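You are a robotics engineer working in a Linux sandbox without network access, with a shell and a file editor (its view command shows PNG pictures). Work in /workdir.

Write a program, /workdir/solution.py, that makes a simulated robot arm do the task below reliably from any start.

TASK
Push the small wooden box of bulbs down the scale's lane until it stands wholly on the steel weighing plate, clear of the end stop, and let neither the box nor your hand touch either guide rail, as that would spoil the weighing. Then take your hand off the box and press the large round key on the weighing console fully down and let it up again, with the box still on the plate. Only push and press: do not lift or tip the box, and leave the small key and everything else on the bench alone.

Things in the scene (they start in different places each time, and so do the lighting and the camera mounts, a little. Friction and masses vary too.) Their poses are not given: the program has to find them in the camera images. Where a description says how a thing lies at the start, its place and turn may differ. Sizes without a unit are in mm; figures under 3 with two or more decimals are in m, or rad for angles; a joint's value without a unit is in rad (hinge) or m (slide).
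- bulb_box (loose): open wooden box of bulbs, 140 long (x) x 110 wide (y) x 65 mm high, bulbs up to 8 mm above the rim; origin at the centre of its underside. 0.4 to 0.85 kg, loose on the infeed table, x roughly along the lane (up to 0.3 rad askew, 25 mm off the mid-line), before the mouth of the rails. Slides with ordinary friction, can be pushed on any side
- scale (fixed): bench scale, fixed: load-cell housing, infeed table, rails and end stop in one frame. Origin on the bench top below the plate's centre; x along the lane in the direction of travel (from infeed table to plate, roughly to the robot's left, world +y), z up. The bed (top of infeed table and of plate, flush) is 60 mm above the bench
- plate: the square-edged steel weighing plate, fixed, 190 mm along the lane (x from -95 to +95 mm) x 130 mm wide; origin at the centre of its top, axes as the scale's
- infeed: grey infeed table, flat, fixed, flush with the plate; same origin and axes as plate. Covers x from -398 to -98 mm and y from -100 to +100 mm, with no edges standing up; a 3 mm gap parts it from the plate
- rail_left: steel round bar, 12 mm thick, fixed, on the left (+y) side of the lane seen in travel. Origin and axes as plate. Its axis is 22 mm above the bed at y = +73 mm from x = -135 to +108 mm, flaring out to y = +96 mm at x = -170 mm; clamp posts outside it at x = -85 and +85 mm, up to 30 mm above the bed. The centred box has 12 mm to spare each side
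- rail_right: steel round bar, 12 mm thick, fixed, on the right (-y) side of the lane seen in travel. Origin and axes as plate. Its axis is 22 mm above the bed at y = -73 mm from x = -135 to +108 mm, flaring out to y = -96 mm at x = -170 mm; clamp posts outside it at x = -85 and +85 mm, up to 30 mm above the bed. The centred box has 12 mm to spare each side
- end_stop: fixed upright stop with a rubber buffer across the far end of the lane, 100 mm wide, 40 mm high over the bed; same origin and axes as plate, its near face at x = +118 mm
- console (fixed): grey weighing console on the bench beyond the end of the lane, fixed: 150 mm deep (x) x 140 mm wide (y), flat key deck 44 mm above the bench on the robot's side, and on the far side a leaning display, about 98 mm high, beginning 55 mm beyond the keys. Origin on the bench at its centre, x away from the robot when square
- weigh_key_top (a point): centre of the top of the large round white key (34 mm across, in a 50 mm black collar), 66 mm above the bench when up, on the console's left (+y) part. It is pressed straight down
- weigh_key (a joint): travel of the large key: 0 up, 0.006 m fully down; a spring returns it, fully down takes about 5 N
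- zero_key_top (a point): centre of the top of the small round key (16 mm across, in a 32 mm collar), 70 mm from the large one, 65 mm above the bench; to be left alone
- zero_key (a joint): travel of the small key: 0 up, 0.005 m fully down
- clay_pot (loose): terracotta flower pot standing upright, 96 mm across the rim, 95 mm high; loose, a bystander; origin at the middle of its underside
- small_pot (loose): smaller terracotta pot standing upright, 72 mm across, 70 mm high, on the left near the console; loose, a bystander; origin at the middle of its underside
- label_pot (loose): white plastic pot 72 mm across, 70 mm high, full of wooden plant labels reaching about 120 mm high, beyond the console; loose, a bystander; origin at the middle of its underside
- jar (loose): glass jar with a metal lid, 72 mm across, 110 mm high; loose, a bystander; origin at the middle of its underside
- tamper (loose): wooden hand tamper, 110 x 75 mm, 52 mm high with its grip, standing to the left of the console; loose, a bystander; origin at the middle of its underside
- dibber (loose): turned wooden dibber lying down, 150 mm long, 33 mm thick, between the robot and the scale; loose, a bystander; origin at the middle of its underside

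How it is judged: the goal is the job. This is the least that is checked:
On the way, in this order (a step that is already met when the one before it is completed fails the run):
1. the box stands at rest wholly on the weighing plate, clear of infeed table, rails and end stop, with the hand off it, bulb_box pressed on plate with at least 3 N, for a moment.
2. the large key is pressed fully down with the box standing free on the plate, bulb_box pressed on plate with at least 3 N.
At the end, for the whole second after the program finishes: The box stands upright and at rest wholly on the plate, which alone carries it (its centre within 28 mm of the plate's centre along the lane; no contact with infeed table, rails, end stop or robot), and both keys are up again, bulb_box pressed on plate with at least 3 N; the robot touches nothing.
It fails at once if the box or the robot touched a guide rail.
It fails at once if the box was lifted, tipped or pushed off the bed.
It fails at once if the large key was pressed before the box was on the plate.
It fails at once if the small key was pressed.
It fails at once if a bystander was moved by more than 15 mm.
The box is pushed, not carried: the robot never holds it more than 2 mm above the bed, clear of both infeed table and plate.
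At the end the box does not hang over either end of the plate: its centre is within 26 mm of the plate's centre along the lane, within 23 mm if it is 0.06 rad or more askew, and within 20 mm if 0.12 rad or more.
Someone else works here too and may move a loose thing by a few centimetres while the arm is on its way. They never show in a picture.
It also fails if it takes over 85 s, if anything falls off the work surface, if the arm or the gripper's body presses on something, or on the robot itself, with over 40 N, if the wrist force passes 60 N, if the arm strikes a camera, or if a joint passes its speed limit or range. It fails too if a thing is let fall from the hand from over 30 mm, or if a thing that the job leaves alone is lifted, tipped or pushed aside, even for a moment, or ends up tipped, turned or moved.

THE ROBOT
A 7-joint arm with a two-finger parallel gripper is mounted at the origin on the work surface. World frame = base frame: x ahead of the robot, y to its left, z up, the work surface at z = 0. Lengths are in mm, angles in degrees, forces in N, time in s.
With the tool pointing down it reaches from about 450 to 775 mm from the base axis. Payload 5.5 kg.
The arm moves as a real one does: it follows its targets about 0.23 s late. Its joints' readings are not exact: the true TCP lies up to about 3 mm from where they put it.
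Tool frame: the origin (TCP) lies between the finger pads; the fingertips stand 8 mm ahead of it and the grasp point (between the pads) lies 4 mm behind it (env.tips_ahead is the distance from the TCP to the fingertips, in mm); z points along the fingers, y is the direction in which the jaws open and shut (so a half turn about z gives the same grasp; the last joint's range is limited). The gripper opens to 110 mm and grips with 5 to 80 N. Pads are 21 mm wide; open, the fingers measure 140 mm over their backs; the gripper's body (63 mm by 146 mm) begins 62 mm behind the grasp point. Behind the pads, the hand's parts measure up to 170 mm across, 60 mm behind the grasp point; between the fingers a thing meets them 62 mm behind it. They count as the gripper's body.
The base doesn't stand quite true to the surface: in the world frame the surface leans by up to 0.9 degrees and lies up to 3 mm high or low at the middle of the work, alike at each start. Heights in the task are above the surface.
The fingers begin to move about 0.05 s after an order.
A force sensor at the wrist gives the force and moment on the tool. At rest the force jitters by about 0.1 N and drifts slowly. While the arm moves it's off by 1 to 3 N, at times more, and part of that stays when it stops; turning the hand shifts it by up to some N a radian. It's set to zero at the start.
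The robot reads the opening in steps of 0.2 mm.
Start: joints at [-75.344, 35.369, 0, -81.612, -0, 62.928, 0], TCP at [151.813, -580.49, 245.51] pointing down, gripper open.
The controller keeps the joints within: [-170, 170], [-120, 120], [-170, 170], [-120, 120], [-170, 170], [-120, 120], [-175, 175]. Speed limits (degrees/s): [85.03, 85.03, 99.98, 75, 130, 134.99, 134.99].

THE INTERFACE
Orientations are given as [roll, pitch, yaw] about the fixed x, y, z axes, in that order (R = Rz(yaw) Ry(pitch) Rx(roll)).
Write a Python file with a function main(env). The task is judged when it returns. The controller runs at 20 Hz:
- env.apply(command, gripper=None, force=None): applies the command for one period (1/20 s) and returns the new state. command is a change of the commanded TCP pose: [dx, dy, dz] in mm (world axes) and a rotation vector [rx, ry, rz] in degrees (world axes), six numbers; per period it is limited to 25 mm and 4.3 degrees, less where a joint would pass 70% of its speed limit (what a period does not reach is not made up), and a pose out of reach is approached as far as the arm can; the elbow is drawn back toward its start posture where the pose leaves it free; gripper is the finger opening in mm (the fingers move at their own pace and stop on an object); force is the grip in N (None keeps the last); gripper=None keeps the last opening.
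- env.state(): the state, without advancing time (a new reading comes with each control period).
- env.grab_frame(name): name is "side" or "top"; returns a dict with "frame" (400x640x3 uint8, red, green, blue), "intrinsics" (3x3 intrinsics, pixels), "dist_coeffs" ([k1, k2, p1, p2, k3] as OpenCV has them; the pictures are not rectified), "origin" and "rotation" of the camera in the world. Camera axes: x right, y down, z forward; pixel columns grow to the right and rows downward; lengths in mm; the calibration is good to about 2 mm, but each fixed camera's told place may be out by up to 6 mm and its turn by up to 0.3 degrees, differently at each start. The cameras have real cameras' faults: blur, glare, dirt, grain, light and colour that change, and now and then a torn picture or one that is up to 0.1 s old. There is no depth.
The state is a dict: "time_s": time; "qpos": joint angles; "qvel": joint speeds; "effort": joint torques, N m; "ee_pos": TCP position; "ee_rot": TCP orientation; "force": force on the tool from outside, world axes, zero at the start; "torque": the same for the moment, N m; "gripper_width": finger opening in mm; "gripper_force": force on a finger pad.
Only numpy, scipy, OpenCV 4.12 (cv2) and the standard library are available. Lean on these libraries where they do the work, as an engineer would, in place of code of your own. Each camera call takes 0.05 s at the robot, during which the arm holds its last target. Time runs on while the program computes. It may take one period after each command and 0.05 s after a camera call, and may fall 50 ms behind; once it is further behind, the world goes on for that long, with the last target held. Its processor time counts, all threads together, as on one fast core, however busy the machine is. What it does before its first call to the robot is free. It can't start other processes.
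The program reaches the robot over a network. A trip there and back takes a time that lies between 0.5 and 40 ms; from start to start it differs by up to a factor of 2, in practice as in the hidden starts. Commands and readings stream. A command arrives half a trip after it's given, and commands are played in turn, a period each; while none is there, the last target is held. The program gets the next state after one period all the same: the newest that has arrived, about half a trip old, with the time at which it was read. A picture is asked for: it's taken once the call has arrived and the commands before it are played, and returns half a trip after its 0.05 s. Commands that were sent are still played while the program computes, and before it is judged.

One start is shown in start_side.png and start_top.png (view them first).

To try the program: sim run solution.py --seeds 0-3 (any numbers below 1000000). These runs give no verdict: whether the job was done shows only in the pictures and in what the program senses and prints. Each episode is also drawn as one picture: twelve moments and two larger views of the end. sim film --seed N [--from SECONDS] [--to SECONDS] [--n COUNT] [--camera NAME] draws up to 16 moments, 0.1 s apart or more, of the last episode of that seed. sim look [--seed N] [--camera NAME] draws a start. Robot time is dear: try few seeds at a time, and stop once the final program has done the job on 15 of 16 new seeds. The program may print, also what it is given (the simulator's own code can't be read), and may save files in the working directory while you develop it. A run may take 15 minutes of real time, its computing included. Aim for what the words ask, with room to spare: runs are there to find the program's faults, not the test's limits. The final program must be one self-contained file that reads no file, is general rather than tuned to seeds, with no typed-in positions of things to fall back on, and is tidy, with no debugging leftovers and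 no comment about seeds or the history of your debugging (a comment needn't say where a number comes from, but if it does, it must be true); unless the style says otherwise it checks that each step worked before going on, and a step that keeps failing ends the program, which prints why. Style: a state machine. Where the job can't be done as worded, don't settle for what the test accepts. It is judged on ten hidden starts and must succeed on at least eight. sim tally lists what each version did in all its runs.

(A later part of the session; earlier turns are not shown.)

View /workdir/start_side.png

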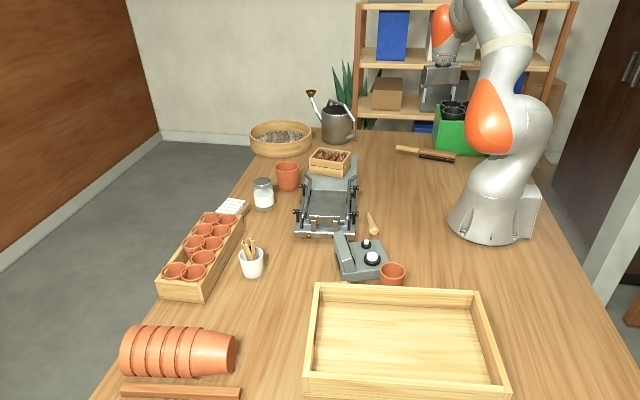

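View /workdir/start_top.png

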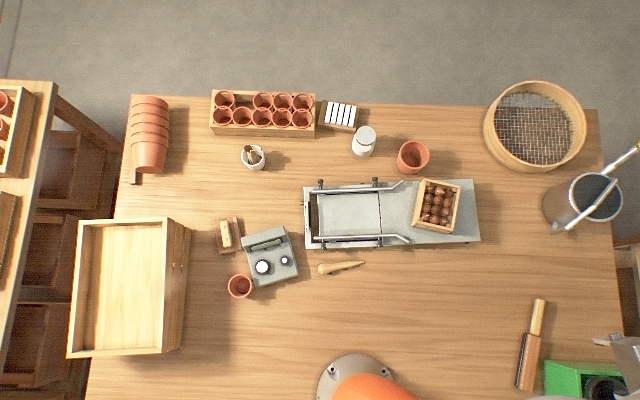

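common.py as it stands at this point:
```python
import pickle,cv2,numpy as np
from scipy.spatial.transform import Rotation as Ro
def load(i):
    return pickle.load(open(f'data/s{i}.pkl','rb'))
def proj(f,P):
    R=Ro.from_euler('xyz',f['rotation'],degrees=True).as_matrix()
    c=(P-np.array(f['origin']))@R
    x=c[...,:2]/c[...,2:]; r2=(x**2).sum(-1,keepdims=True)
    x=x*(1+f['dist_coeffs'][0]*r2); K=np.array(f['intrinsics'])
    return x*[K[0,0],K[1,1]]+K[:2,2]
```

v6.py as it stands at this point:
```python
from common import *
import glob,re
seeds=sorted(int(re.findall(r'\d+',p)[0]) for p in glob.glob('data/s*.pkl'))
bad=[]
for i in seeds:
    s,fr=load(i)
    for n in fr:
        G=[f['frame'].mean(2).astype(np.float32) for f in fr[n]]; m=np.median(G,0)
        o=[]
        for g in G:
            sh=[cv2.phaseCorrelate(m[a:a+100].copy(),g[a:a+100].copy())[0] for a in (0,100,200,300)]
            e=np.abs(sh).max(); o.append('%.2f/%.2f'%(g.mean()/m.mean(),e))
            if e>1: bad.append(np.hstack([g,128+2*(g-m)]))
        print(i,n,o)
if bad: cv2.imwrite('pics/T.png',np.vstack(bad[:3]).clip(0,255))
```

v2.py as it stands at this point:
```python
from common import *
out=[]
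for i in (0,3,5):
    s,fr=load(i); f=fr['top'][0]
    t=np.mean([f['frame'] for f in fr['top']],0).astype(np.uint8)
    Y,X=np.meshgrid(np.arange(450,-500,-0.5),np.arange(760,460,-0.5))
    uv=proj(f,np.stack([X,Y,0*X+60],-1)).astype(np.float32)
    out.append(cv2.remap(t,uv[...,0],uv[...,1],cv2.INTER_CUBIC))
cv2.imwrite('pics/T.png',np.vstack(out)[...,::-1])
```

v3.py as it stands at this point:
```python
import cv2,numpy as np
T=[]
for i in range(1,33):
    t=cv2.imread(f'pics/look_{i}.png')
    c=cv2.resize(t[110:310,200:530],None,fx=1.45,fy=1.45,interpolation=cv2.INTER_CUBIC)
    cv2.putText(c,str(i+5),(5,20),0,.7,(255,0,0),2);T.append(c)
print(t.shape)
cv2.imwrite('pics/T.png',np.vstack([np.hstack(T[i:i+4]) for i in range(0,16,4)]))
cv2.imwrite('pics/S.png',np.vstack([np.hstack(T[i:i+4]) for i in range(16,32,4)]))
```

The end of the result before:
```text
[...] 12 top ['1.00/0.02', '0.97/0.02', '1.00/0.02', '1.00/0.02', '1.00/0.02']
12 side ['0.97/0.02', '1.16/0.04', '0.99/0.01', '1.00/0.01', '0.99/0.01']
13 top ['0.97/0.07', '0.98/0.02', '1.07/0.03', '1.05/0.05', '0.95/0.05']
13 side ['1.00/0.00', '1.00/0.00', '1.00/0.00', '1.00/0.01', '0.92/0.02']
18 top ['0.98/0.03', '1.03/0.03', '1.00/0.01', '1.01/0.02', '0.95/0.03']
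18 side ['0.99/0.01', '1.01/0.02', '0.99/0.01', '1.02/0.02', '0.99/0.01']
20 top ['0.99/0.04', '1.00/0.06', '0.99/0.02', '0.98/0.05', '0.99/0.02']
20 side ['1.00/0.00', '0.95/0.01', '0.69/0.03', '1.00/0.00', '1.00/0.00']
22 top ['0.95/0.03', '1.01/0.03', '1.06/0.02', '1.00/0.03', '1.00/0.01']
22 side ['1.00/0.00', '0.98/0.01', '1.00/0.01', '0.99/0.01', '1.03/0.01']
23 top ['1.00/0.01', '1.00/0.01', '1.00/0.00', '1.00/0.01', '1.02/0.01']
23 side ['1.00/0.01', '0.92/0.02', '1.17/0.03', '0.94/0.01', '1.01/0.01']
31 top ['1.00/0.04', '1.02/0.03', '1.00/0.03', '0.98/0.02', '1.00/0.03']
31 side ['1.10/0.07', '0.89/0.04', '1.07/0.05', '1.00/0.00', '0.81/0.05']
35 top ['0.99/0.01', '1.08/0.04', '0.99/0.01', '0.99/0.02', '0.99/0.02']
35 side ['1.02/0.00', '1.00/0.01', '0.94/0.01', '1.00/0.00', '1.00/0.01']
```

```bash
cd /workdir; cat > part_head.py <<'E'
"""Push the box of bulbs onto the weighing plate, then press the weigh key.

Lengths are in mm and angles in rad. Planar poses are (x, y, angle) in the lane frame: origin at
the centre of the plate's top, x in the direction of travel, z up.
"""
from collections import namedtuple

import cv2
import numpy as np
from scipy import ndimage
from scipy.optimize import least_squares
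from scipy.spatial.transform import Rotation

cv2.setNumThreads(1)

BED_HEIGHT = 60.0
BOX_HALF = np.array([70.0, 55.0])
BOX_HEIGHT = 65.0
BOX_WALL = 8.0
INFEED_REAR, INFEED_HALF = -398.0, 100.0
PLATE_HALF = 95.0
KEY_TOP = 66.0 - BED_HEIGHT
KEY_SPACING = 70.0


class Failure(Exception):
    """The job cannot go on; the message says why."""


def wrap(angle, period=2 * np.pi):
    return (angle + period / 2) % period - period / 2


def place(pose, points):
    """Points (n, 2 or 3) of a body's frame, seen from outside, for poses (..., 3)."""
    pose, points = np.asarray(pose)[..., None, :], np.asarray(points)
    c, s = np.cos(pose[..., 2]), np.sin(pose[..., 2])
    x = pose[..., 0] + c * points[:, 0] - s * points[:, 1]
    y = pose[..., 1] + s * points[:, 0] + c * points[:, 1]
    return np.stack([x, y] + [np.broadcast_to(z, x.shape) for z in points.T[2:]], -1)


def compose(a, b):
    """Pose b, given in the frame of pose a, seen from outside; both broadcast."""
    a, b = np.asarray(a), np.asarray(b)
    c, s = np.cos(a[..., 2]), np.sin(a[..., 2])
    return np.stack([a[..., 0] + c * b[..., 0] - s * b[..., 1],
                     a[..., 1] + s * b[..., 0] + c * b[..., 1], a[..., 2] + b[..., 2]], -1)


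def invert(pose):
    pose = np.asarray(pose)
    return compose(pose * [0, 0, -1], pose * [-1, -1, 0])


def grid(*axes):
    return np.stack(np.meshgrid(*axes, indexing="ij"), -1).reshape(-1, len(axes))


def rectangle(half):
    return np.array([[1, -1], [1, 1], [-1, 1], [-1, -1]]) * np.asarray(half, float)


def transform(rotation, origin):
    matrix = np.eye(4)
    matrix[:3, :3], matrix[:3, 3] = rotation.as_matrix(), origin
    return matrix

E
cat > part_vision.py <<'E'

# ---------------------------------------------------------------------------------------------
# Vision: things are found by fitting their edges to both cameras' pictures.

LIGHT, WARM, WOOD = range(3)
CHANNELS = np.float32([[1 / 3, 1 / 3, 1 / 3], [1, 0, -1], [0.8, 0.3, -0.7]])  # from R, G, B
UP = np.array([0.0, 0.0, 1.0])

# Points along a thing's edges. Seen from above, the channel is higher to the left of the tangent.
# An edge shows when just one of the two faces that meet in it is turned to the camera.
Edges = namedtuple("Edges", "point tangent face_a face_b channel")


def join(*parts):
    return Edges(*map(np.concatenate, zip(*parts)))


def line(start, end, channel, face_a=UP, face_b=-UP, spacing=10.0):
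    start, step = np.asarray(start, float), np.subtract(end, start)
    length = np.linalg.norm(step)
    n = max(1, round(length / spacing))
    points = start + np.outer((np.arange(n) + 0.5) / n, step)
    return Edges(points, *(np.tile(v, (n, 1)) for v in (step / length, face_a, face_b)),
                 np.full(n, channel))


def outline(corners, z, channel):
    """A level polygon; the channel is higher inside if the corners run anticlockwise."""
    return join(*(line([*a, z], [*b, z], channel)
                  for a, b in zip(corners, np.roll(corners, -1, 0))))


def prism(corners, low, high, channel, uprights=False):
    """The silhouette of an upright convex prism; the corners run anticlockwise."""
    ends = np.roll(corners, -1, 0)
    sides = np.cross(np.c_[ends - corners, np.zeros(len(ends))], UP)
    parts = []
    for a, b, side, previous in zip(corners, ends, sides, np.roll(sides, 1, 0)):
        parts += [line([*a, high], [*b, high], channel, UP, side),
                  line([*a, low], [*b, low], channel, side, -UP)]
        if uprights:
            parts.append(line([*a, low], [*a, high], channel, previous, side))
    return join(*parts)


def circle(radius, centre=(0, 0), n=16):
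    angles = np.arange(n) * 2 * np.pi / n
    return centre + radius / np.cos(np.pi / n) * np.c_[np.cos(angles), np.sin(angles)]


def darker(edges):
    return edges._replace(tangent=-edges.tangent)


def scale_edges():
    """Infeed table and frame (grey on wood), the gap before the plate and the plate's far end."""
    rear, half, gap = INFEED_REAR, INFEED_HALF, -PLATE_HALF - 1.5
    left, right = np.array([0, 1, 0]), np.array([0, -1, 0])
    parts = [line([rear, -half, 0], [rear, half, 0], WARM),
             line([gap - 2.5, -55, 0], [gap - 2.5, 55, 0], LIGHT),
             line([PLATE_HALF, -55, 0], [PLATE_HALF, 55, 0], LIGHT)]
    for x0, x1, y, low, high in [(rear, -200, half, -SHEET, 0),
                                 (-45, 125, FRAME_HALF, FRAME_LOW, FRAME_TOP)]:
        parts += [line([x0, y, high], [x1, y, high], WARM, UP, left),
                  line([x0, y, low], [x1, y, low], WARM, left, -UP),
                  line([x1, -y, high], [x0, -y, high], WARM, UP, right),
                  line([x1, -y, low], [x0, -y, low], WARM, right, -UP)]
    return join(*parts)


def key_edges(radius, collar, centre=(0, 0)):
    """A white key in its black collar."""
    return join(prism(circle(radius, centre), COLLAR_TOP, KEY_TOP, LIGHT),
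                darker(prism(circle(collar, centre), DECK, COLLAR_TOP, LIGHT)))


SHEET, FRAME_HALF, FRAME_LOW, FRAME_TOP = 4.0, 100.0, -40.0, -20.0
DECK, COLLAR_TOP = 44.0 - BED_HEIGHT, -3.0
SCALE = scale_edges()
BOX = join(prism(rectangle(BOX_HALF), 0, BOX_HEIGHT, WOOD, uprights=True),
           darker(outline(rectangle(BOX_HALF - BOX_WALL), BOX_HEIGHT, LIGHT)))
LARGE_KEY = key_edges(17, 25)
KEYS = join(LARGE_KEY, key_edges(8, 16, (0, -KEY_SPACING)))


class View:
    """One camera's picture, as gradients scaled to the local contrast, with the camera's pose."""

    def __init__(self, shots):
        shot = shots[0]
        self.intrinsics = np.asarray(shot["intrinsics"], float)
        self.pose = transform(Rotation.from_euler("xyz", shot["rotation"], degrees=True),
                              shot["origin"])
        picture = np.mean([s["frame"] for s in shots], 0, dtype=np.float32)
        self.height = picture.shape[0]
        maps = cv2.initUndistortRectifyMap(self.intrinsics, np.asarray(shot["dist_coeffs"]), None,
                                           self.intrinsics, picture.shape[1::-1], cv2.CV_32FC1)
        picture = cv2.remap(cv2.transform(picture, CHANNELS), *maps, cv2.INTER_CUBIC)
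        picture = cv2.GaussianBlur(picture, (0, 0), 0.6)
        gx, gy = (cv2.Scharr(picture, -1, *d, scale=1 / 32) for d in ((1, 0), (0, 1)))
        contrast = np.sqrt(cv2.blur(cv2.blur(gx * gx + gy * gy, (13, 13)), (13, 13)) + 2.0)
        # The channels are stacked one below the other, so that one lookup serves all edges.
        self.gradient = cv2.merge([np.vstack(cv2.split(g / contrast)) for g in (gx, gy)])

    def project(self, points, pose=None):
        matrix = self.intrinsics @ np.linalg.inv(self.pose if pose is None else pose)[:3]
        pixels = cv2.perspectiveTransform(points.reshape(-1, 1, 3), matrix)
        return pixels.reshape(*points.shape[:-1], 2)

    def lay(self, edges, poses):
        """Pixels of the edge points for poses (m, 3), and their normals (zero where hidden)."""
        pixels = self.project(place(poses, edges.point))
        along = self.project(place(poses, edges.point + edges.tangent)) - pixels
        eye = place(invert(poses), self.pose[None, :3, 3])[:, 0]
        a, b = (eye @ face.T > np.sum(edges.point * face, 1)
                for face in (edges.face_a, edges.face_b))
        scale = (a.astype(float) - b) / np.hypot(along[..., 0], along[..., 1])
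        return pixels, along[..., ::-1] * [1, -1] * scale[..., None]

    def response(self, edges, pixels, normals, interpolation=cv2.INTER_LINEAR):
        """How strongly the picture shows each edge point, the right way round."""
        lookup = (pixels + np.outer(edges.channel, [0, self.height])).astype(np.float32)
        g = cv2.remap(self.gradient, lookup, None, interpolation)
        across = g[..., 0] * normals[..., 0] + g[..., 1] * normals[..., 1]
        along = g[..., 0] * normals[..., 1] - g[..., 1] * normals[..., 0]
        return across - 0.3 * np.abs(along)

    def score(self, edges, poses):
        """For each pose, how well the picture bears the edges out: up to 1."""
        scores = []
        for chunk in np.array_split(poses, len(poses) // 500 + 1):
            pixels, normals = self.lay(edges, chunk)
            seen = np.tanh(np.maximum(self.response(edges, pixels, normals), -0.2))
            scores.append(seen.sum(1) / np.count_nonzero(normals[..., 0], 1))
        return np.concatenate(scores)

    def match(self, edges, pose, reach):
        """Look up to `reach` pixels across each edge; return the misfit as a function."""
        pixels, normals = self.lay(edges, np.array([pose]))
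        offsets = np.arange(-reach, reach + 0.01, 0.1)
        profile = self.response(edges, pixels + offsets[:, None, None] * normals, normals,
                                cv2.INTER_CUBIC)
        best = profile.argmax(0)
        weight = np.clip(profile.max(0) - 0.5, 0, 1) * (best > 0) * (best < len(offsets) - 1)
        found = pixels[0] + offsets[best, None] * normals[0]

        def misfit(pose, camera=None):
            miss = self.project(place(pose, edges.point), camera) - found
            return weight * np.sum(miss * normals[0], 1) / EDGE_NOISE

        return misfit


EDGE_NOISE = 0.4  # pixels
REACHES = (2.5, 1.5, 1.2)


def thin(edges, step):
    return Edges(*(field[::step] for field in edges))


def score(views, edges, poses):
    return np.mean([view.score(edges, np.atleast_2d(poses)) for view in views], 0)


def fit(views, edges, pose):
    for reach in REACHES:
        misfits = [view.match(edges, pose, reach) for view in views]
        start = pose
        pose = least_squares(
            lambda p: np.concatenate([m(p) for m in misfits] + [(p - start) / [20, 20, 0.3]]),
            start, loss="cauchy", x_scale=[1, 1, 0.015], xtol=1e-4, ftol=1e-4).x
    return pose


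def find(views, edges, poses, tries=3):
    """The best fit that starts from one of the poses, and its score."""
    rough = score(views, thin(edges, 2) if len(poses) > 3000 else edges, poses)
    fits = []
    for _ in range(tries):
        start = poses[rough.argmax()]
        rough[np.linalg.norm((poses - start) * [1, 1, 70], axis=1) < 15] = -1
        fits.append(fit(views, edges, start))
    scores = score(views, edges, fits)
    return fits[scores.argmax()], scores.max()


def register(views, pose):
    """Fit the lane's tilt and both cameras' errors too. Moves the views into the lane frame.

    `pose` is the lane's rough planar pose in the world. Returns the lane-to-world transform.
    """
    def rigid(v):
        return transform(Rotation.from_rotvec(v[3:]), v[:3])

    rough = rigid([pose[0], pose[1], BED_HEIGHT, 0, 0, pose[2]])
    told = [view.pose for view in views]
    spread = np.r_[50, 50, 2.5, np.radians([0.5, 0.5, 10]),
                   np.tile(np.r_[[3.5] * 3, np.radians([0.17] * 3)], len(views))]

    def unpack(v):
        lane, *errors = map(rigid, (v * spread).reshape(-1, 6))
        return rough @ lane, [np.linalg.inv(rough @ lane) @ t @ e for t, e in zip(told, errors)]

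    def settle(v):
        for view, camera in zip(views, unpack(v)[1]):
            view.pose = camera

    v = np.zeros(len(spread))
    settle(v)
    around = grid(np.arange(-30, 31, 3), np.arange(-18, 19, 3), np.radians([-1.5, 0, 1.5]))
    starts = [find([view], SCALE, around, tries=1)[0] for view in views]
    for reach in REACHES:
        misfits = [view.match(SCALE, start, reach) for view, start in zip(views, starts)]
        starts = np.zeros((len(views), 3))

        def residuals(v):
            misses = np.concatenate([m(np.zeros(3), c) for m, c in zip(misfits, unpack(v)[1])])
            return np.r_[0.5 * misses / (1 + misses ** 2) ** 0.25, v]

        v = least_squares(residuals, v, xtol=1e-4, ftol=1e-4).x
        settle(v)
    return unpack(v)[0]


def find_lane(views):
    """Search the bench ahead of the robot for the scale; returns the lane-to-world transform."""
    top = views[0]
    poses = grid(np.arange(440, 680, 6), np.arange(-80, 180, 8), np.radians(np.arange(66, 115, 2)))
    pose, _ = find([top], SCALE._replace(point=SCALE.point + BED_HEIGHT * UP), poses)
    return register(views, pose)
E
cat > tv.py <<'E'
import sys,glob,re,time,pickle
exec(open('part_head.py').read()+open('part_vision.py').read())
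from common import load
seeds=sorted(int(re.findall(r'\d+',p)[0]) for p in glob.glob('data/s*.pkl'))
def draw(shots,view,items,box,k):
    img=np.mean([s['frame'] for s in shots],0).astype(np.uint8)
    img=cv2.undistort(img,view.intrinsics,np.asarray(shots[0]['dist_coeffs']))
    x0,y0,x1,y1=box
    img=cv2.resize(img[y0:y1,x0:x1],None,fx=k,fy=k,interpolation=cv2.INTER_CUBIC)
    for e,p in items:
        px,n=view.lay(e,np.array([p]))
        for q,m in zip(px[0],n[0]):
            if m.any(): cv2.circle(img,tuple(np.round(((q-[x0,y0]+.5)*k-.5)*8).astype(int)),10,(0,0,255),-1,cv2.LINE_AA,3)
    return img
if __name__=='__main__':
  T=[];S=[];out={}
  for i in seeds:
    s,fr=load(i); t0=time.process_time()
    views=[View(fr[n]) for n in ('top','side')]; t1=time.process_time()
    lane=find_lane(views); t2=time.process_time()
    box,sb=find(views,BOX,grid(np.arange(-370,-200,6),np.arange(-66,67,6),np.radians(np.arange(-90,90,6)))); t3=time.process_time()
    key,sk=find(views,LARGE_KEY,grid(np.arange(150,450,4),np.arange(-200,250,4),[0.]))
    key,sk2=find(views,KEYS,key*[1,1,0]+grid([0],[0],np.radians(np.arange(-150,-30,3))),1); t4=time.process_time()
    d=[fit([v],BOX,box)-box for v in views]; dk=[fit([v],KEYS,key)-key for v in views]
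    print(i,lane[:3,3].round(1),np.degrees(lane[:2,2]).round(2),'sc',[round(v.score(SCALE,np.zeros((1,3)))[0],2) for v in views],'box',(box*[1,1,57.3]).round(1),[round(v.score(BOX,box[None])[0],2) for v in views],'side-top',((d[1]-d[0])*[1,1,57.3]).round(1),'key',(key*[1,1,57.3]).round(0),round(sk2,2),(dk[1]-dk[0])[:2].round(1),np.diff([t0,t1,t2,t3,t4]).round(2))
    items=[(SCALE,np.zeros(3)),(BOX,box),(KEYS,key)]
    out[i]=(lane,box,key,[v.pose for v in views])
    T.append(draw(fr['top'],views[0],items,(200,150,520,290),3)); S.append(draw(fr['side'],views[1],items,(270,135,400,300),3.6))
  pickle.dump(out,open('data/fit.out','wb'))
  cv2.imwrite('pics/T.png',np.vstack([np.hstack(T[i:i+2]) for i in (0,2,6,14)])[...,::-1])
  cv2.imwrite('pics/S.png',np.vstack([np.hstack(S[i:i+4]) for i in (0,4,12)])[...,::-1])
E
OMP_NUM_THREADS=1 OPENBLAS_NUM_THREADS=1 python3 tv.py | sed 's/np.float64//g'
```

View /workdir/pics/T.png

View /workdir/pics/S.png

```text
0 [538.2  54.5  59.2] [-0.12  0.38] sc [(0.86), (0.66)] box [-293.2   11.5  -18.4] [(0.91), (0.76)] side-top [-4.  -0.6  0.8] key [328. -25. -87.] 0.74 [-5.6 -0. ] [0.08 0.56 0.51 0.12]
1 [544.   80.   59.9] [ 0.06 -0.57] sc [(0.92), (0.74)] box [-248.4    9.   -15.7] [(0.87), (0.61)] side-top [10.   0.2  0.1] key [302.  17. -87.] 0.35 [10.5 -5.1] [0.09 0.72 0.55 0.13]
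2 [549.7  82.9  59.6] [-0.03  0.68] sc [(0.88), (0.7)] box [-280.4   18.2  -13.2] [(0.86), (0.68)] side-top [-1.7 -0.7 -0.5] key [284.  83. -92.] 0.65 [-6.1 -2.8] [0.07 0.66 0.45 0.13]
3 [524.   21.8  61.4] [-0.13  0.44] sc [(0.83), (0.55)] box [-317.2    8.2  -73.4] [(0.93), (0.77)] side-top [-9.9  0.8 -0.3] key [392.  18. -78.] 0.67 [ 2.9 -1.5] [0.08 0.71 0.54 0.13]
4 [570.2  44.   57.8] [0.2  0.28] sc [(0.82), (0.57)] box [-272.6  -25.     0.3] [(0.83), (0.67)] side-top [-4.7 -0.4  0.4] key [315. 104. -98.] 0.62 [-1.8  4.9] [0.07 0.64 0.58 0.16]
5 [559.7  37.8  57.8] [0.31 0.34] sc [(0.9), (0.68)] box [-274.5   17.1   14.9] [(0.91), (0.63)] side-top [-5.3 -0.6  0. ] key [317.  39. -98.] 0.68 [-3.4  3.4] [0.08 0.75 0.58 0.14]
9 [549.2  87.1  58.4] [0.04 0.1 ] sc [(0.93), (0.69)] box [-275.    12.4    1.9] [(0.79), (0.76)] side-top [-5.  -2.3  0.1] key [304. -57. -78.] 0.77 [0.2 1.2] [0.08 0.63 0.5  0.14]
11 [528.   37.8  60.8] [-0.15 -0.15] sc [(0.93), (0.6)] box [-271.7    1.4  -93. ] [(0.63), (0.44)] side-top [ 6.6  0.8 -0.1] key [317.  32. -93.] 0.53 [13.2  2.6] [0.06 0.65 0.48 0.1 ]
12 [537.4  75.1  60.3] [ 0.23 -0.09] sc [(0.9), (0.63)] box [-308.5    4.7  -90.2] [(0.85), (0.55)] side-top [ 4.6 -0.9 -1.1] key [364.  14. -86.] 0.38 [12.8  6.3] [0.05 0.57 0.51 0.11]
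13 [568.6  65.9  59.6] [ 0.3  -0.33] sc [(0.91), (0.69)] box [-259.4   -6.1   -2.7] [(0.88), (0.69)] side-top [ 2.4 -1.4  0.4] key [344. 179. -59.] 0.45 [12.6 -0.4] [0.05 0.56 0.4  0.1 ]
18 [544.5  63.7  57.6] [0.13 0.11] sc [(0.92), (0.69)] box [-283.7   -4.1   24.5] [(0.7), (0.55)] side-top [-6.1 -1.6  0.7] key [341. 148. -62.] 0.53 [2.  3.4] [0.08 0.74 0.56 0.14]
20 [536.   39.1  60.4] [-0.22  0.43] sc [(0.78), (0.64)] box [-301.4  -21.6    6.2] [(0.88), (0.82)] side-top [-3.6 -1.  -0.4] key [ 409.  -13. -113.] 0.77 [-2.1 -1.8] [0.06 0.64 0.51 0.14]
22 [544.   55.2  60.7] [-0.3   0.28] sc [(0.87), (0.68)] box [-307.3  -11.1    5.6] [(0.92), (0.76)] side-top [-2.3 -0.2  0. ] key [289.  73. -83.] 0.73 [-1.4 -1.3] [0.06 0.63 0.55 0.14]
23 [555.4  46.5  59.8] [-0.38 -0.22] sc [(0.85), (0.66)] box [-252.2   -1.7  -68.1] [(0.92), (0.65)] side-top [ 4.9 -1.6  0.4] key [311. 189. -88.] 0.54 [10.6  4.4] [0.06 0.83 0.52 0.15]
31 [567.2   4.6  60.9] [-0.12 -0.22] sc [(0.87), (0.67)] box [-243.1   11.8  -20.2] [(0.91), (0.6)] side-top [ 9.7 -1.8  1.7] key [348. 111. -89.] 0.49 [14.5 -0.4] [0.08 0.77 0.47 0.16]
35 [536.6  43.3  59.1] [0.11 0.23] sc [(0.78), (0.64)] box [-299.2  -24.3   14.1] [(0.89), (0.76)] side-top [-5.2 -1.7 -0.3] key [363. -79. -92.] 0.76 [-2.9 -1.9] [0.08 0.69 0.48 0.12]
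```

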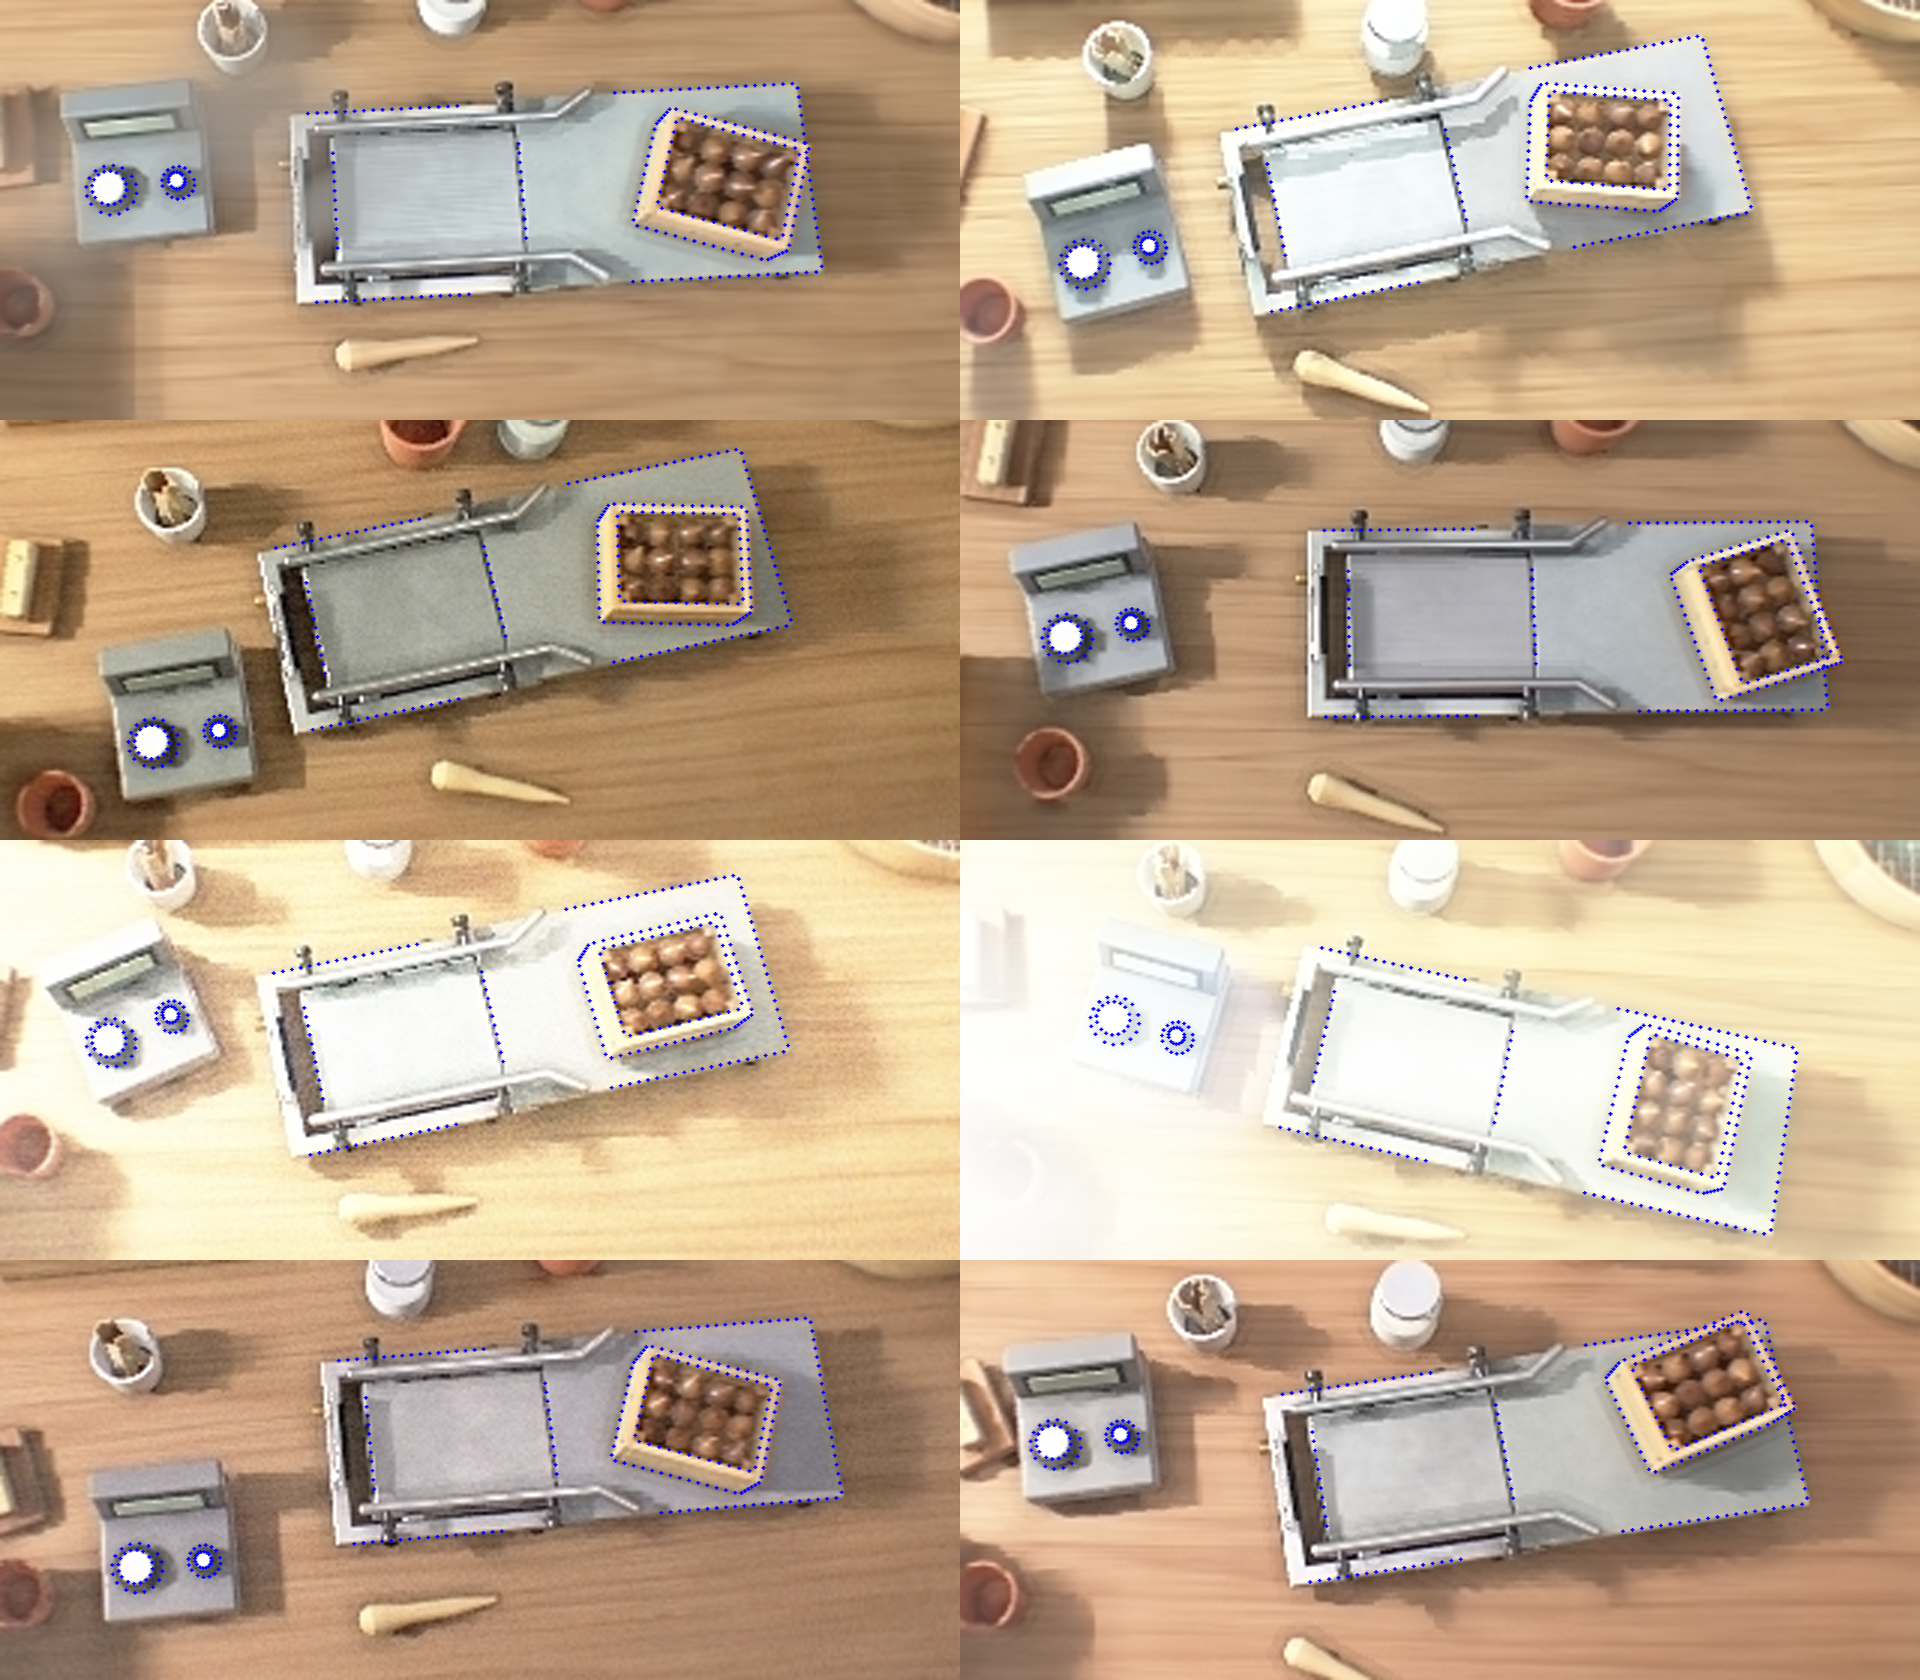

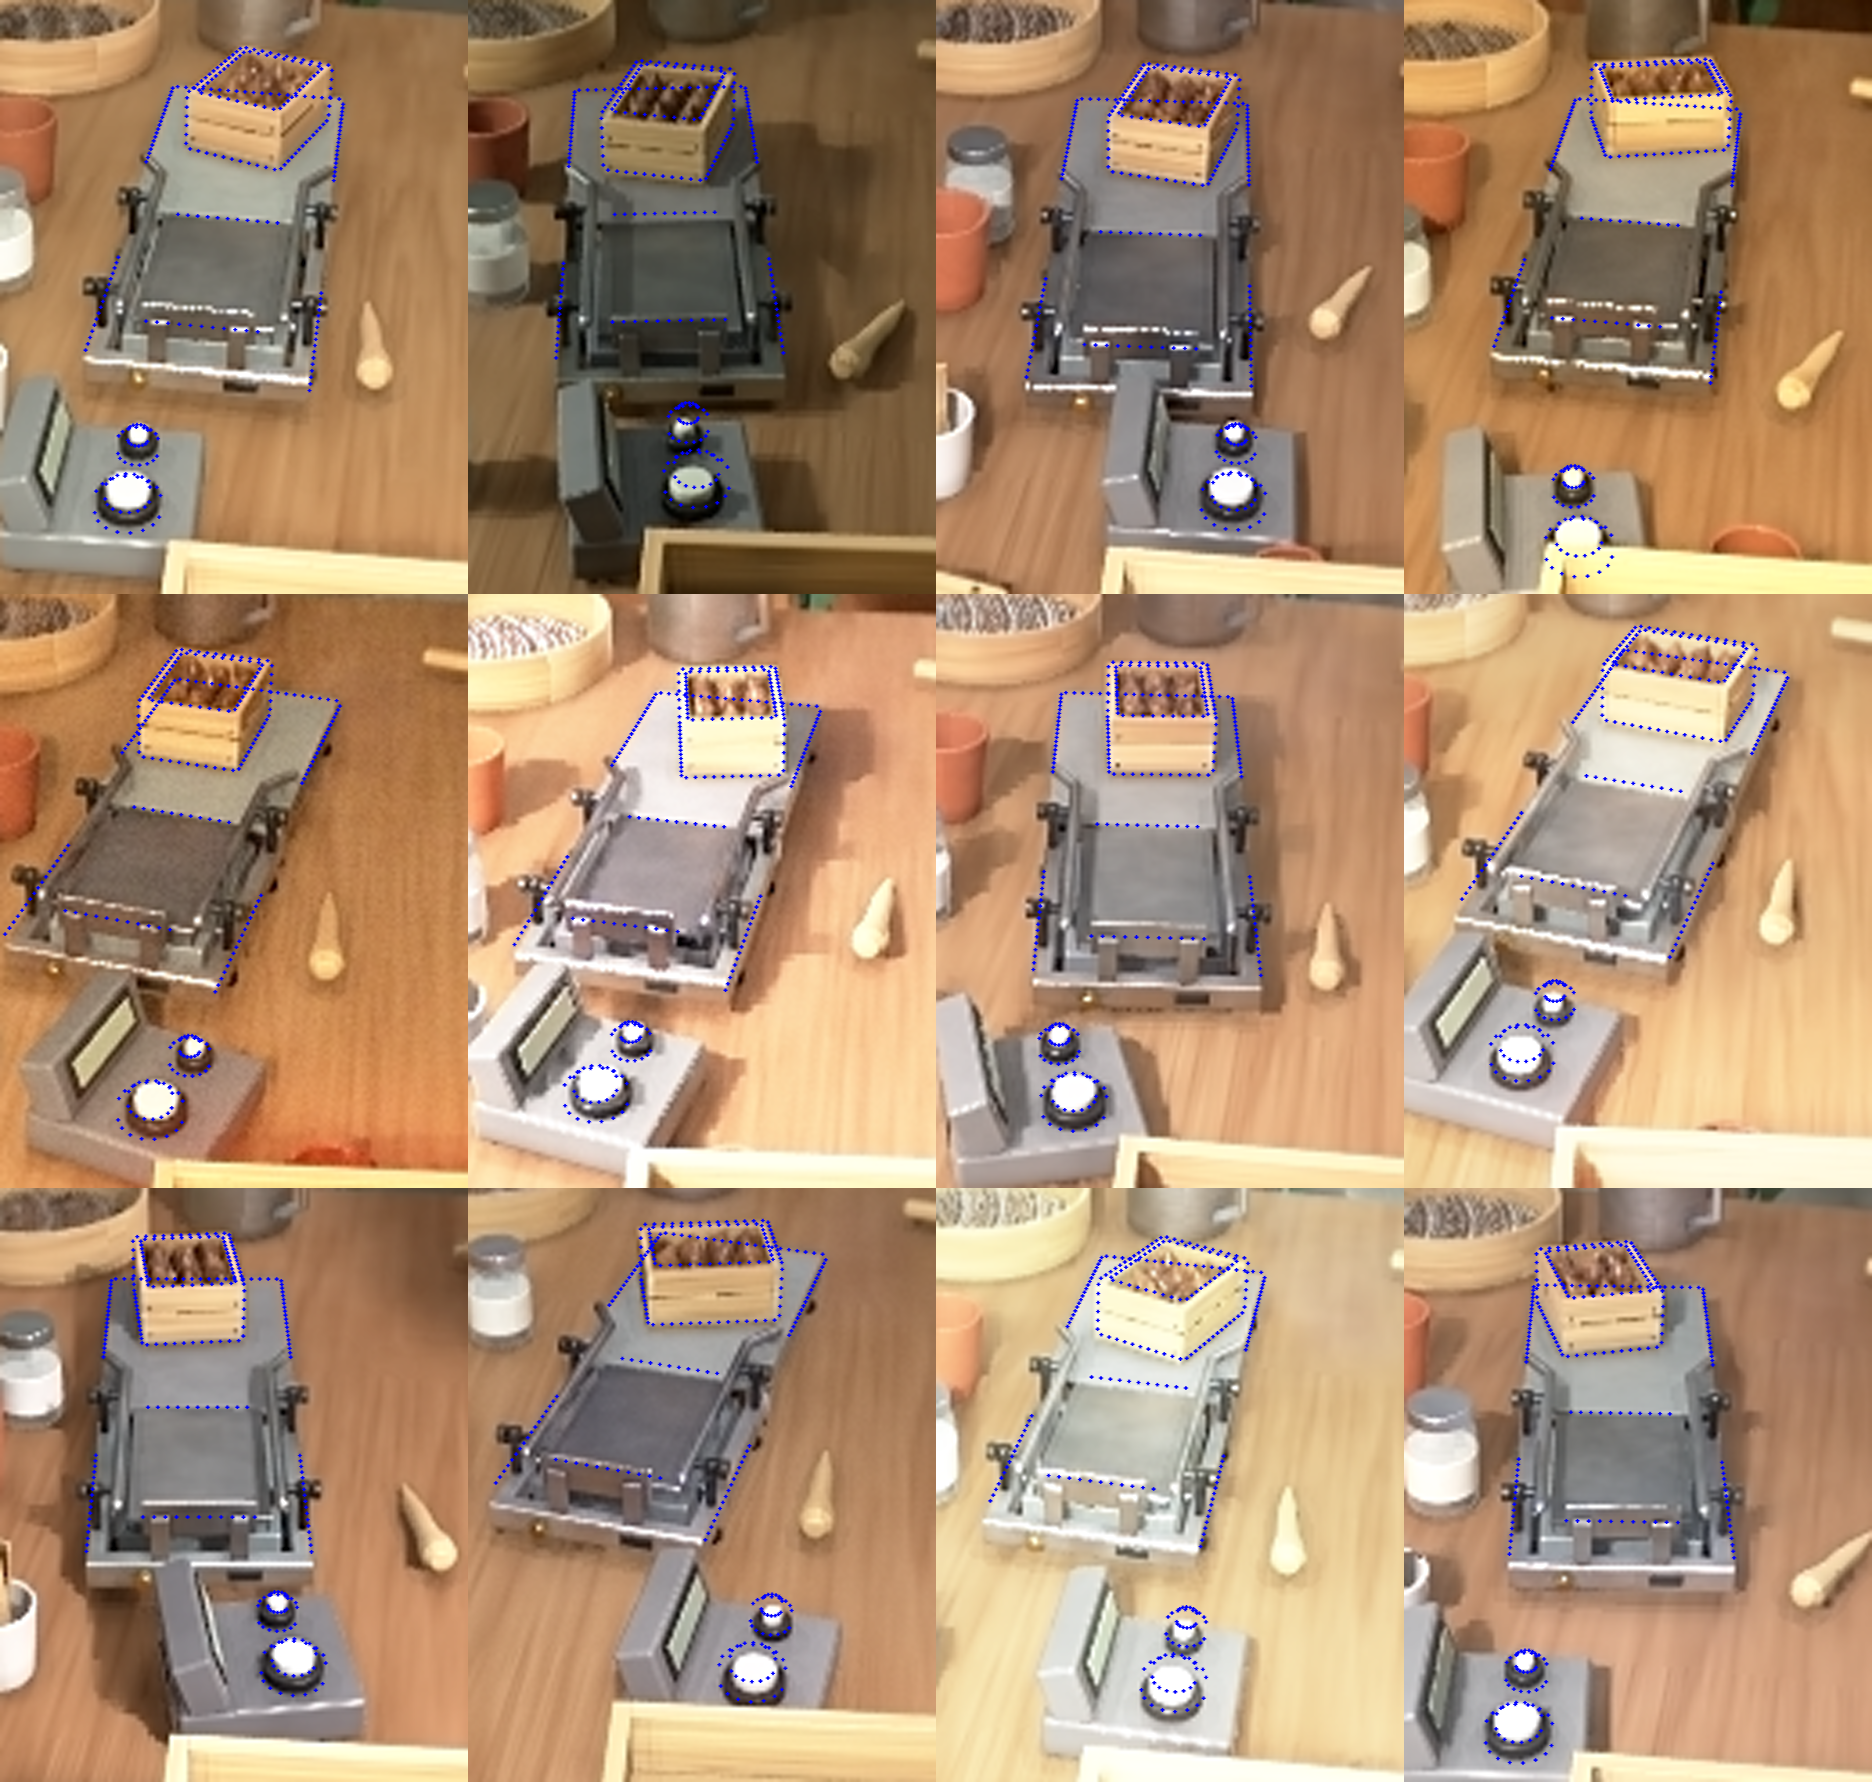

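```bash
cd /workdir; python3 - <<'E'
s=open('part_vision.py').read()
s=s.replace('''             line([PLATE_HALF, -55, 0], [PLATE_HALF, 55, 0], LIGHT)]''','''             line([PLATE_HALF, -55, 0], [PLATE_HALF, 55, 0], LIGHT, over_end_stop)]''')
s=s.replace('''    left, right = np.array([0, 1, 0]), np.array([0, -1, 0])
''','''    left, right, over_end_stop = [0, 1, 0], [0, -1, 0], [-1.7, 0, 1]
''')
s=s.replace('''    def match(self, edges, pose, reach):''','''    def not_behind(self, edges, box):
        """The edges (in the lane frame) that the box does not hide."""
        hull = cv2.convexHull(np.float32(self.project(place(box, BOX.point))))
        clear = np.array([cv2.pointPolygonTest(hull, tuple(pixel), True) < -2.5
                          for pixel in self.project(edges.point)])
        return Edges(*(field[clear] for field in edges))

    def match(self, edges, pose, reach):''')
i=s.index('def register')
s=s[:i]+'''def rigid(vector):
    return transform(Rotation.from_rotvec(vector[3:]), vector[:3])


class Survey:
    """Where the lane, the box and the keys are, and the cameras' poses in the lane frame."""

    def __init__(self, views):
        self.views = views
        self.told = [view.pose for view in views]
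        top = views[:1]
        x, y, angle = find(top, SCALE._replace(point=SCALE.point + BED_HEIGHT * UP), LANE_POSES)[0]
        self.rough = rigid([x, y, BED_HEIGHT, 0, 0, angle])
        self.errors = np.zeros((1 + len(views), 6))
        self.settle()
        self.box = find(top, BOX, BOX_POSES)[0]
        scales = [view.not_behind(SCALE, self.box) for view in views]
        self.adjust(scales, [], [find([v], s, CAMERA_SHIFTS, 1)[0] for v, s in zip(views, scales)])
        self.box = fit(views, BOX, self.box)
        key = find(views, LARGE_KEY, KEY_POSES)[0]
        key = find(views, KEYS, key * [1, 1, 0] + CONSOLE_TURNS, 1)[0]
        self.box, self.key = self.adjust(scales, [(BOX, self.box), (KEYS, key)])
        self.scores = {"scale": score(views, SCALE, ORIGIN)[0],
                       "box": score(views, BOX, self.box)[0],
                       "keys": score(views, KEYS, self.key)[0]}

    def frames(self, errors):
        lane = self.rough @ rigid(errors[0])
        to_lane = np.linalg.inv(lane)
        return lane, [to_lane @ told @ rigid(e) for told, e in zip(self.told, errors[1:])]

    def settle(self):
        self.lane, self.cameras = self.frames(self.errors)
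        for view, camera in zip(self.views, self.cameras):
            view.pose = camera

    def adjust(self, scales, things, shifts=None):
        """Bundle adjustment of the lane's pose and tilt, the cameras' errors and things' poses."""
        poses = np.reshape([pose for _, pose in things], (-1, 3))
        spread = np.r_[LANE_SPREAD, np.tile(CAMERA_SPREAD, len(self.views))]
        for reach in REACHES:
            misfits = [[view.match(scale, shifts[i] if shifts else ORIGIN, reach)]
                       + [view.match(edges, pose, reach) for (edges, _), pose in zip(things, poses)]
                       for i, (view, scale) in enumerate(zip(self.views, scales))]
            shifts = None

            def unpack(v):
                return ((v[:spread.size] * spread).reshape(-1, 6),
                        poses + v[spread.size:].reshape(-1, 3) * POSE_SPREAD)

            def residuals(v):
                errors, moved = unpack(v)
                misses = np.concatenate([misfit(pose, camera)
                                         for row, camera in zip(misfits, self.frames(errors)[1])
                                         for misfit, pose in zip(row, [ORIGIN, *moved])])
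                return np.r_[0.5 * misses / (1 + misses ** 2) ** 0.25, v]

            start = np.r_[self.errors.ravel() / spread, np.zeros(poses.size)]
            self.errors, poses = unpack(least_squares(residuals, start, ftol=1e-3).x)
            self.settle()
        return poses
'''
s=s.replace('''REACHES = (2.5, 1.5, 1.2)
''','''REACHES = (2.5, 1.5, 1.2)  # pixels, for the successive rounds of a fit
ORIGIN = np.zeros(3)
POSE_SPREAD = np.array([20, 20, 0.3])
LANE_SPREAD = np.r_[50, 50, 2.5, np.radians([0.5, 0.5, 10])]
CAMERA_SPREAD = np.r_[3.5, 3.5, 3.5, np.radians([0.17, 0.17, 0.17])]

# Where to search: for the lane in the world, for the rest in the lane frame.
LANE_POSES = grid(np.arange(440, 680, 6), np.arange(-80, 180, 8), np.radians(np.arange(66, 115, 2)))
CAMERA_SHIFTS = grid(np.arange(-33, 34, 3), np.arange(-21, 22, 3), np.radians([-1.5, 0, 1.5]))
BOX_POSES = grid(np.arange(-372, -190, 6), np.arange(-72, 73, 6), np.radians(np.arange(-90, 90, 6)))
KEY_POSES = grid(np.arange(170, 500, 3), np.arange(-220, 300, 3), [0.0])
CONSOLE_TURNS = grid([0], [0], np.radians(np.arange(-150, -30, 3)))
''').replace('[20, 20, 0.3]]','POSE_SPREAD]')
open('part_vision.py','w').write(s)
t=open('tv.py').read()
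a=t.index('    lane=find_lane');b=t.index('    d=[fit')
t=t[:a]+'    sv=Survey(views); lane,box,key,sk2=sv.lane,sv.box,sv.key,sv.scores["keys"]; t2=time.process_time()\n'+t[b:]
t=t.replace('t0,t1,t2,t3,t4','t0,t1,t2')
open('tv.py','w').write(t)
E
export OMP_NUM_THREADS=1 OPENBLAS_NUM_THREADS=1; python3 tv.py | sed 's/np.float64//g'
cat > cal.py <<'E'
from tv import *
import tv
from scipy.sparse import lil_matrix
names=['SHEET','FRAME_HALF','FRAME_LOW','FRAME_TOP','COLLAR_TOP','BOX_WALL','gap','plate']
c0=np.array([SHEET,FRAME_HALF,FRAME_LOW,FRAME_TOP,COLLAR_TOP,BOX_WALL,0,0])
def models(c):
    tv.SHEET,tv.FRAME_HALF,tv.FRAME_LOW,tv.FRAME_TOP,tv.COLLAR_TOP=c[:5]
    s=tv.scale_edges(); s.point[20:31,0]+=c[6]; s.point[31:42,0]+=c[7]
    b=BOX._replace(point=BOX.point.copy()); m=b.channel==LIGHT
    b.point[m,:2]*=(BOX_HALF-c[5])/(BOX_HALF-BOX_WALL)
    return [s,b,join(tv.key_edges(17,25),tv.key_edges(8,16,(0,-70)))]
svs=[Survey([View(load(i)[1][n]) for n in ('top','side')]) for i in seeds]
spread=np.r_[LANE_SPREAD,CAMERA_SPREAD,CAMERA_SPREAD]
c=c0.copy()
for it in range(3):
    M=models(c); H=np.eye(8)*1e-3; g=np.zeros(8)
    tv.SCALE=M[0]
    for sv in svs:
        scales=[v.not_behind(M[0],sv.box) for v in sv.views]
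        sv.box,sv.key=sv.adjust(scales,[(M[1],sv.box),(M[2],sv.key)])
        keep=[np.array([ (np.abs(s.point-p).sum(1)<1e-9).any() for p in M[0].point]) for s in scales]
        ms=[[v.match(e,p,1.5) for e,p in zip(M,[ORIGIN,sv.box,sv.key])] for v in sv.views]
        def res(z):
            Mc=models(c+z[24:]); old=[e.point.copy() for e in M]
            for e,n in zip(M,Mc): e.point[:]=n.point
            cams=sv.frames(sv.errors+(z[:18]*spread).reshape(3,6))[1]
            r=np.concatenate([m(p,cam)*(k if j==0 else 1) for row,cam,k in zip(ms,cams,keep) for j,(m,p) in enumerate(zip(row,[ORIGIN,sv.box+z[18:21],sv.key+z[21:24]]))])
            for e,o in zip(M,old): e.point[:]=o
            return np.r_[.5*r/(1+r*r)**.25,sv.errors.ravel()/spread+z[:18]]
        r=res(np.zeros(32)); J=np.array([(res(1e-4*e)-r)/1e-4 for e in np.eye(32)]).T
        A,B=J[:,:24],J[:,24:]; P=lambda x:x-A@np.linalg.lstsq(A,x,rcond=None)[0]
        B=P(B); H+=B.T@B; g+=B.T@P(r)
    c-=1.3*np.linalg.solve(H,g); print(dict(zip(names,c.round(1).tolist())),np.sqrt(np.diag(np.linalg.inv(H))).round(1))
L=np.array([sv.lane for sv in svs]); print(np.degrees(L[:,:2,2]).mean(0),np.degrees(L[:,:2,2]).std(0),L[:,2,3].mean(),L[:,2,3].std())
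E
python3 cal.py
```

```text
0 [538.1  50.4  58.7] [-0.3   0.34] sc [(0.86), (0.73)] box [-293.6   11.2  -18.5] [(0.91), (0.77)] side-top [-0.3 -0.3  0.7] key [329. -26. -87.] 0.78 [-0.5  0.1] [0.08 1.2 ]
1 [543.6  85.7  58.1] [-0.22  0.19] sc [(0.92), (0.8)] box [-250.4    8.4  -15.7] [(0.87), (0.74)] side-top [-2.   0.3  0.1] key [303.  15. -87.] 0.65 [ 0.6 -2.5] [0.13 1.46]
2 [550.   79.   59.9] [-0.13  0.51] sc [(0.88), (0.76)] box [-279.9   18.1  -13.2] [(0.86), (0.7)] side-top [ 0.  -0.3 -0.4] key [284.  82. -92.] 0.76 [-0.5 -1.3] [0.07 1.37]
3 [525.1  20.6  60.3] [-0.2   0.91] sc [(0.82), (0.63)] box [-318.3    8.   -73.4] [(0.93), (0.76)] side-top [-1.3 -0.1 -0. ] key [392.  18. -78.] 0.68 [ 0.1 -0.6] [0.08 1.41]
4 [567.5  42.6  57.2] [-0.08  0.42] sc [(0.82), (0.63)] box [-272.6  -25.4    0. ] [(0.84), (0.67)] side-top [-1.1 -0.4  0.1] key [315. 104. -98.] 0.77 [-0.3  1.1] [0.06 1.42]
5 [557.7  35.5  57.4] [-0.05  0.37] sc [(0.9), (0.75)] box [-274.5   16.4   14.9] [(0.91), (0.62)] side-top [-2.3 -0.5 -0.2] key [318.  40. -97.] 0.78 [-0.5  0.9] [0.06 1.49]
9 [548.7  85.8  57.9] [0.04 0.23] sc [(0.93), (0.77)] box [-275.    12.6    2.3] [(0.8), (0.77)] side-top [-4.  -1.1  0. ] key [304. -57. -78.] 0.77 [-0.   0.8] [0.08 1.38]
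11 [529.1  40.8  59.4] [0.04 0.47] sc [(0.92), (0.66)] box [-273.5    1.5  -93.2] [(0.63), (0.48)] side-top [-0.8  0.3 -0. ] key [317.  32. -93.] 0.81 [-0.   0.3] [0.06 0.96]
12 [537.   76.9  58.4] [0.11 0.68] sc [(0.9), (0.65)] box [-309.3    4.4   89.9] [(0.85), (0.59)] side-top [-2.5 -0.5 -2.4] key [365.  16. -85.] 0.66 [-0.2  2.6] [0.06 1.3 ]
13 [568.6  69.3  58.2] [0.06 0.44] sc [(0.9), (0.73)] box [-260.6   -6.4   -2.6] [(0.88), (0.72)] side-top [-1.5 -0.6  0.1] key [345. 179. -60.] 0.6 [0.5 0.6] [0.08 1.39]
18 [542.4  64.6  57.3] [-0.09  0.32] sc [(0.91), (0.74)] box [-284.    -5.1   24.1] [(0.71), (0.53)] side-top [-2.6 -1.6  0.7] key [342. 148. -62.] 0.58 [0.7 0.4] [0.09 1.31]
20 [536.3  37.1  60.2] [-0.35  0.49] sc [(0.77), (0.71)] box [-301.2  -21.8    6.3] [(0.88), (0.81)] side-top [-1.  -0.4 -0.2] key [ 410.  -13. -112.] 0.8 [-0.1 -0.5] [0.05 1.28]
22 [544.6  53.   59.7] [-0.46  0.23] sc [(0.86), (0.76)] box [-308.1  -11.3    5.5] [(0.92), (0.75)] side-top [-0.5 -0.   0.1] key [290.  73. -82.] 0.74 [-0.1 -0.8] [0.08 1.3 ]
23 [554.9  48.2  58.1] [-0.57  0.27] sc [(0.85), (0.74)] box [-253.5   -2.1  -67.8] [(0.92), (0.71)] side-top [-1.3 -0.9  0.5] key [311. 191. -88.] 0.79 [-0.2  1.3] [0.07 1.29]
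31 [567.5   7.8  59.3] [-0.25  0.41] sc [(0.86), (0.76)] box [-244.7   11.2  -20.2] [(0.92), (0.74)] side-top [-0.8 -1.1  1.2] key [347. 111. -89.] 0.77 [-0.2 -0.2] [0.1  1.49]
35 [536.8  40.2  58.4] [-0.13  0.3 ] sc [(0.78), (0.7)] box [-299.2  -24.7   14.1] [(0.89), (0.75)] side-top [-1.2 -1.  -0.1] key [364. -80. -92.] 0.78 [-0.3 -1. ] [0.08 1.42]
{'SHEET': 7.3, 'FRAME_HALF': 100.6, 'FRAME_LOW': -17.2, 'FRAME_TOP': -17.6, 'COLLAR_TOP': -1.9, 'BOX_WALL': 8.0, 'gap': -1.4, 'plate': 0.1} [1.7 0.3 2.8 1.6 0.4 0.1 0.4 0.5]
{'SHEET': 7.0, 'FRAME_HALF': 100.6, 'FRAME_LOW': -17.4, 'FRAME_TOP': -17.4, 'COLLAR_TOP': -1.7, 'BOX_WALL': 8.0, 'gap': -1.4, 'plate': 0.1} [1.7 0.3 2.2 1.6 0.4 0.1 0.4 0.5]
{'SHEET': 7.2, 'FRAME_HALF': 100.6, 'FRAME_LOW': -17.4, 'FRAME_TOP': -17.6, 'COLLAR_TOP': -1.6, 'BOX_WALL': 8.0, 'gap': -1.4, 'plate': 0.1} [1.7 0.3 2.2 1.6 0.4 0.1 0.4 0.5]
[-0.1843164   0.48500936] [0.22060377 0.15398691] 58.63831739581539 0.9312008212325551
```

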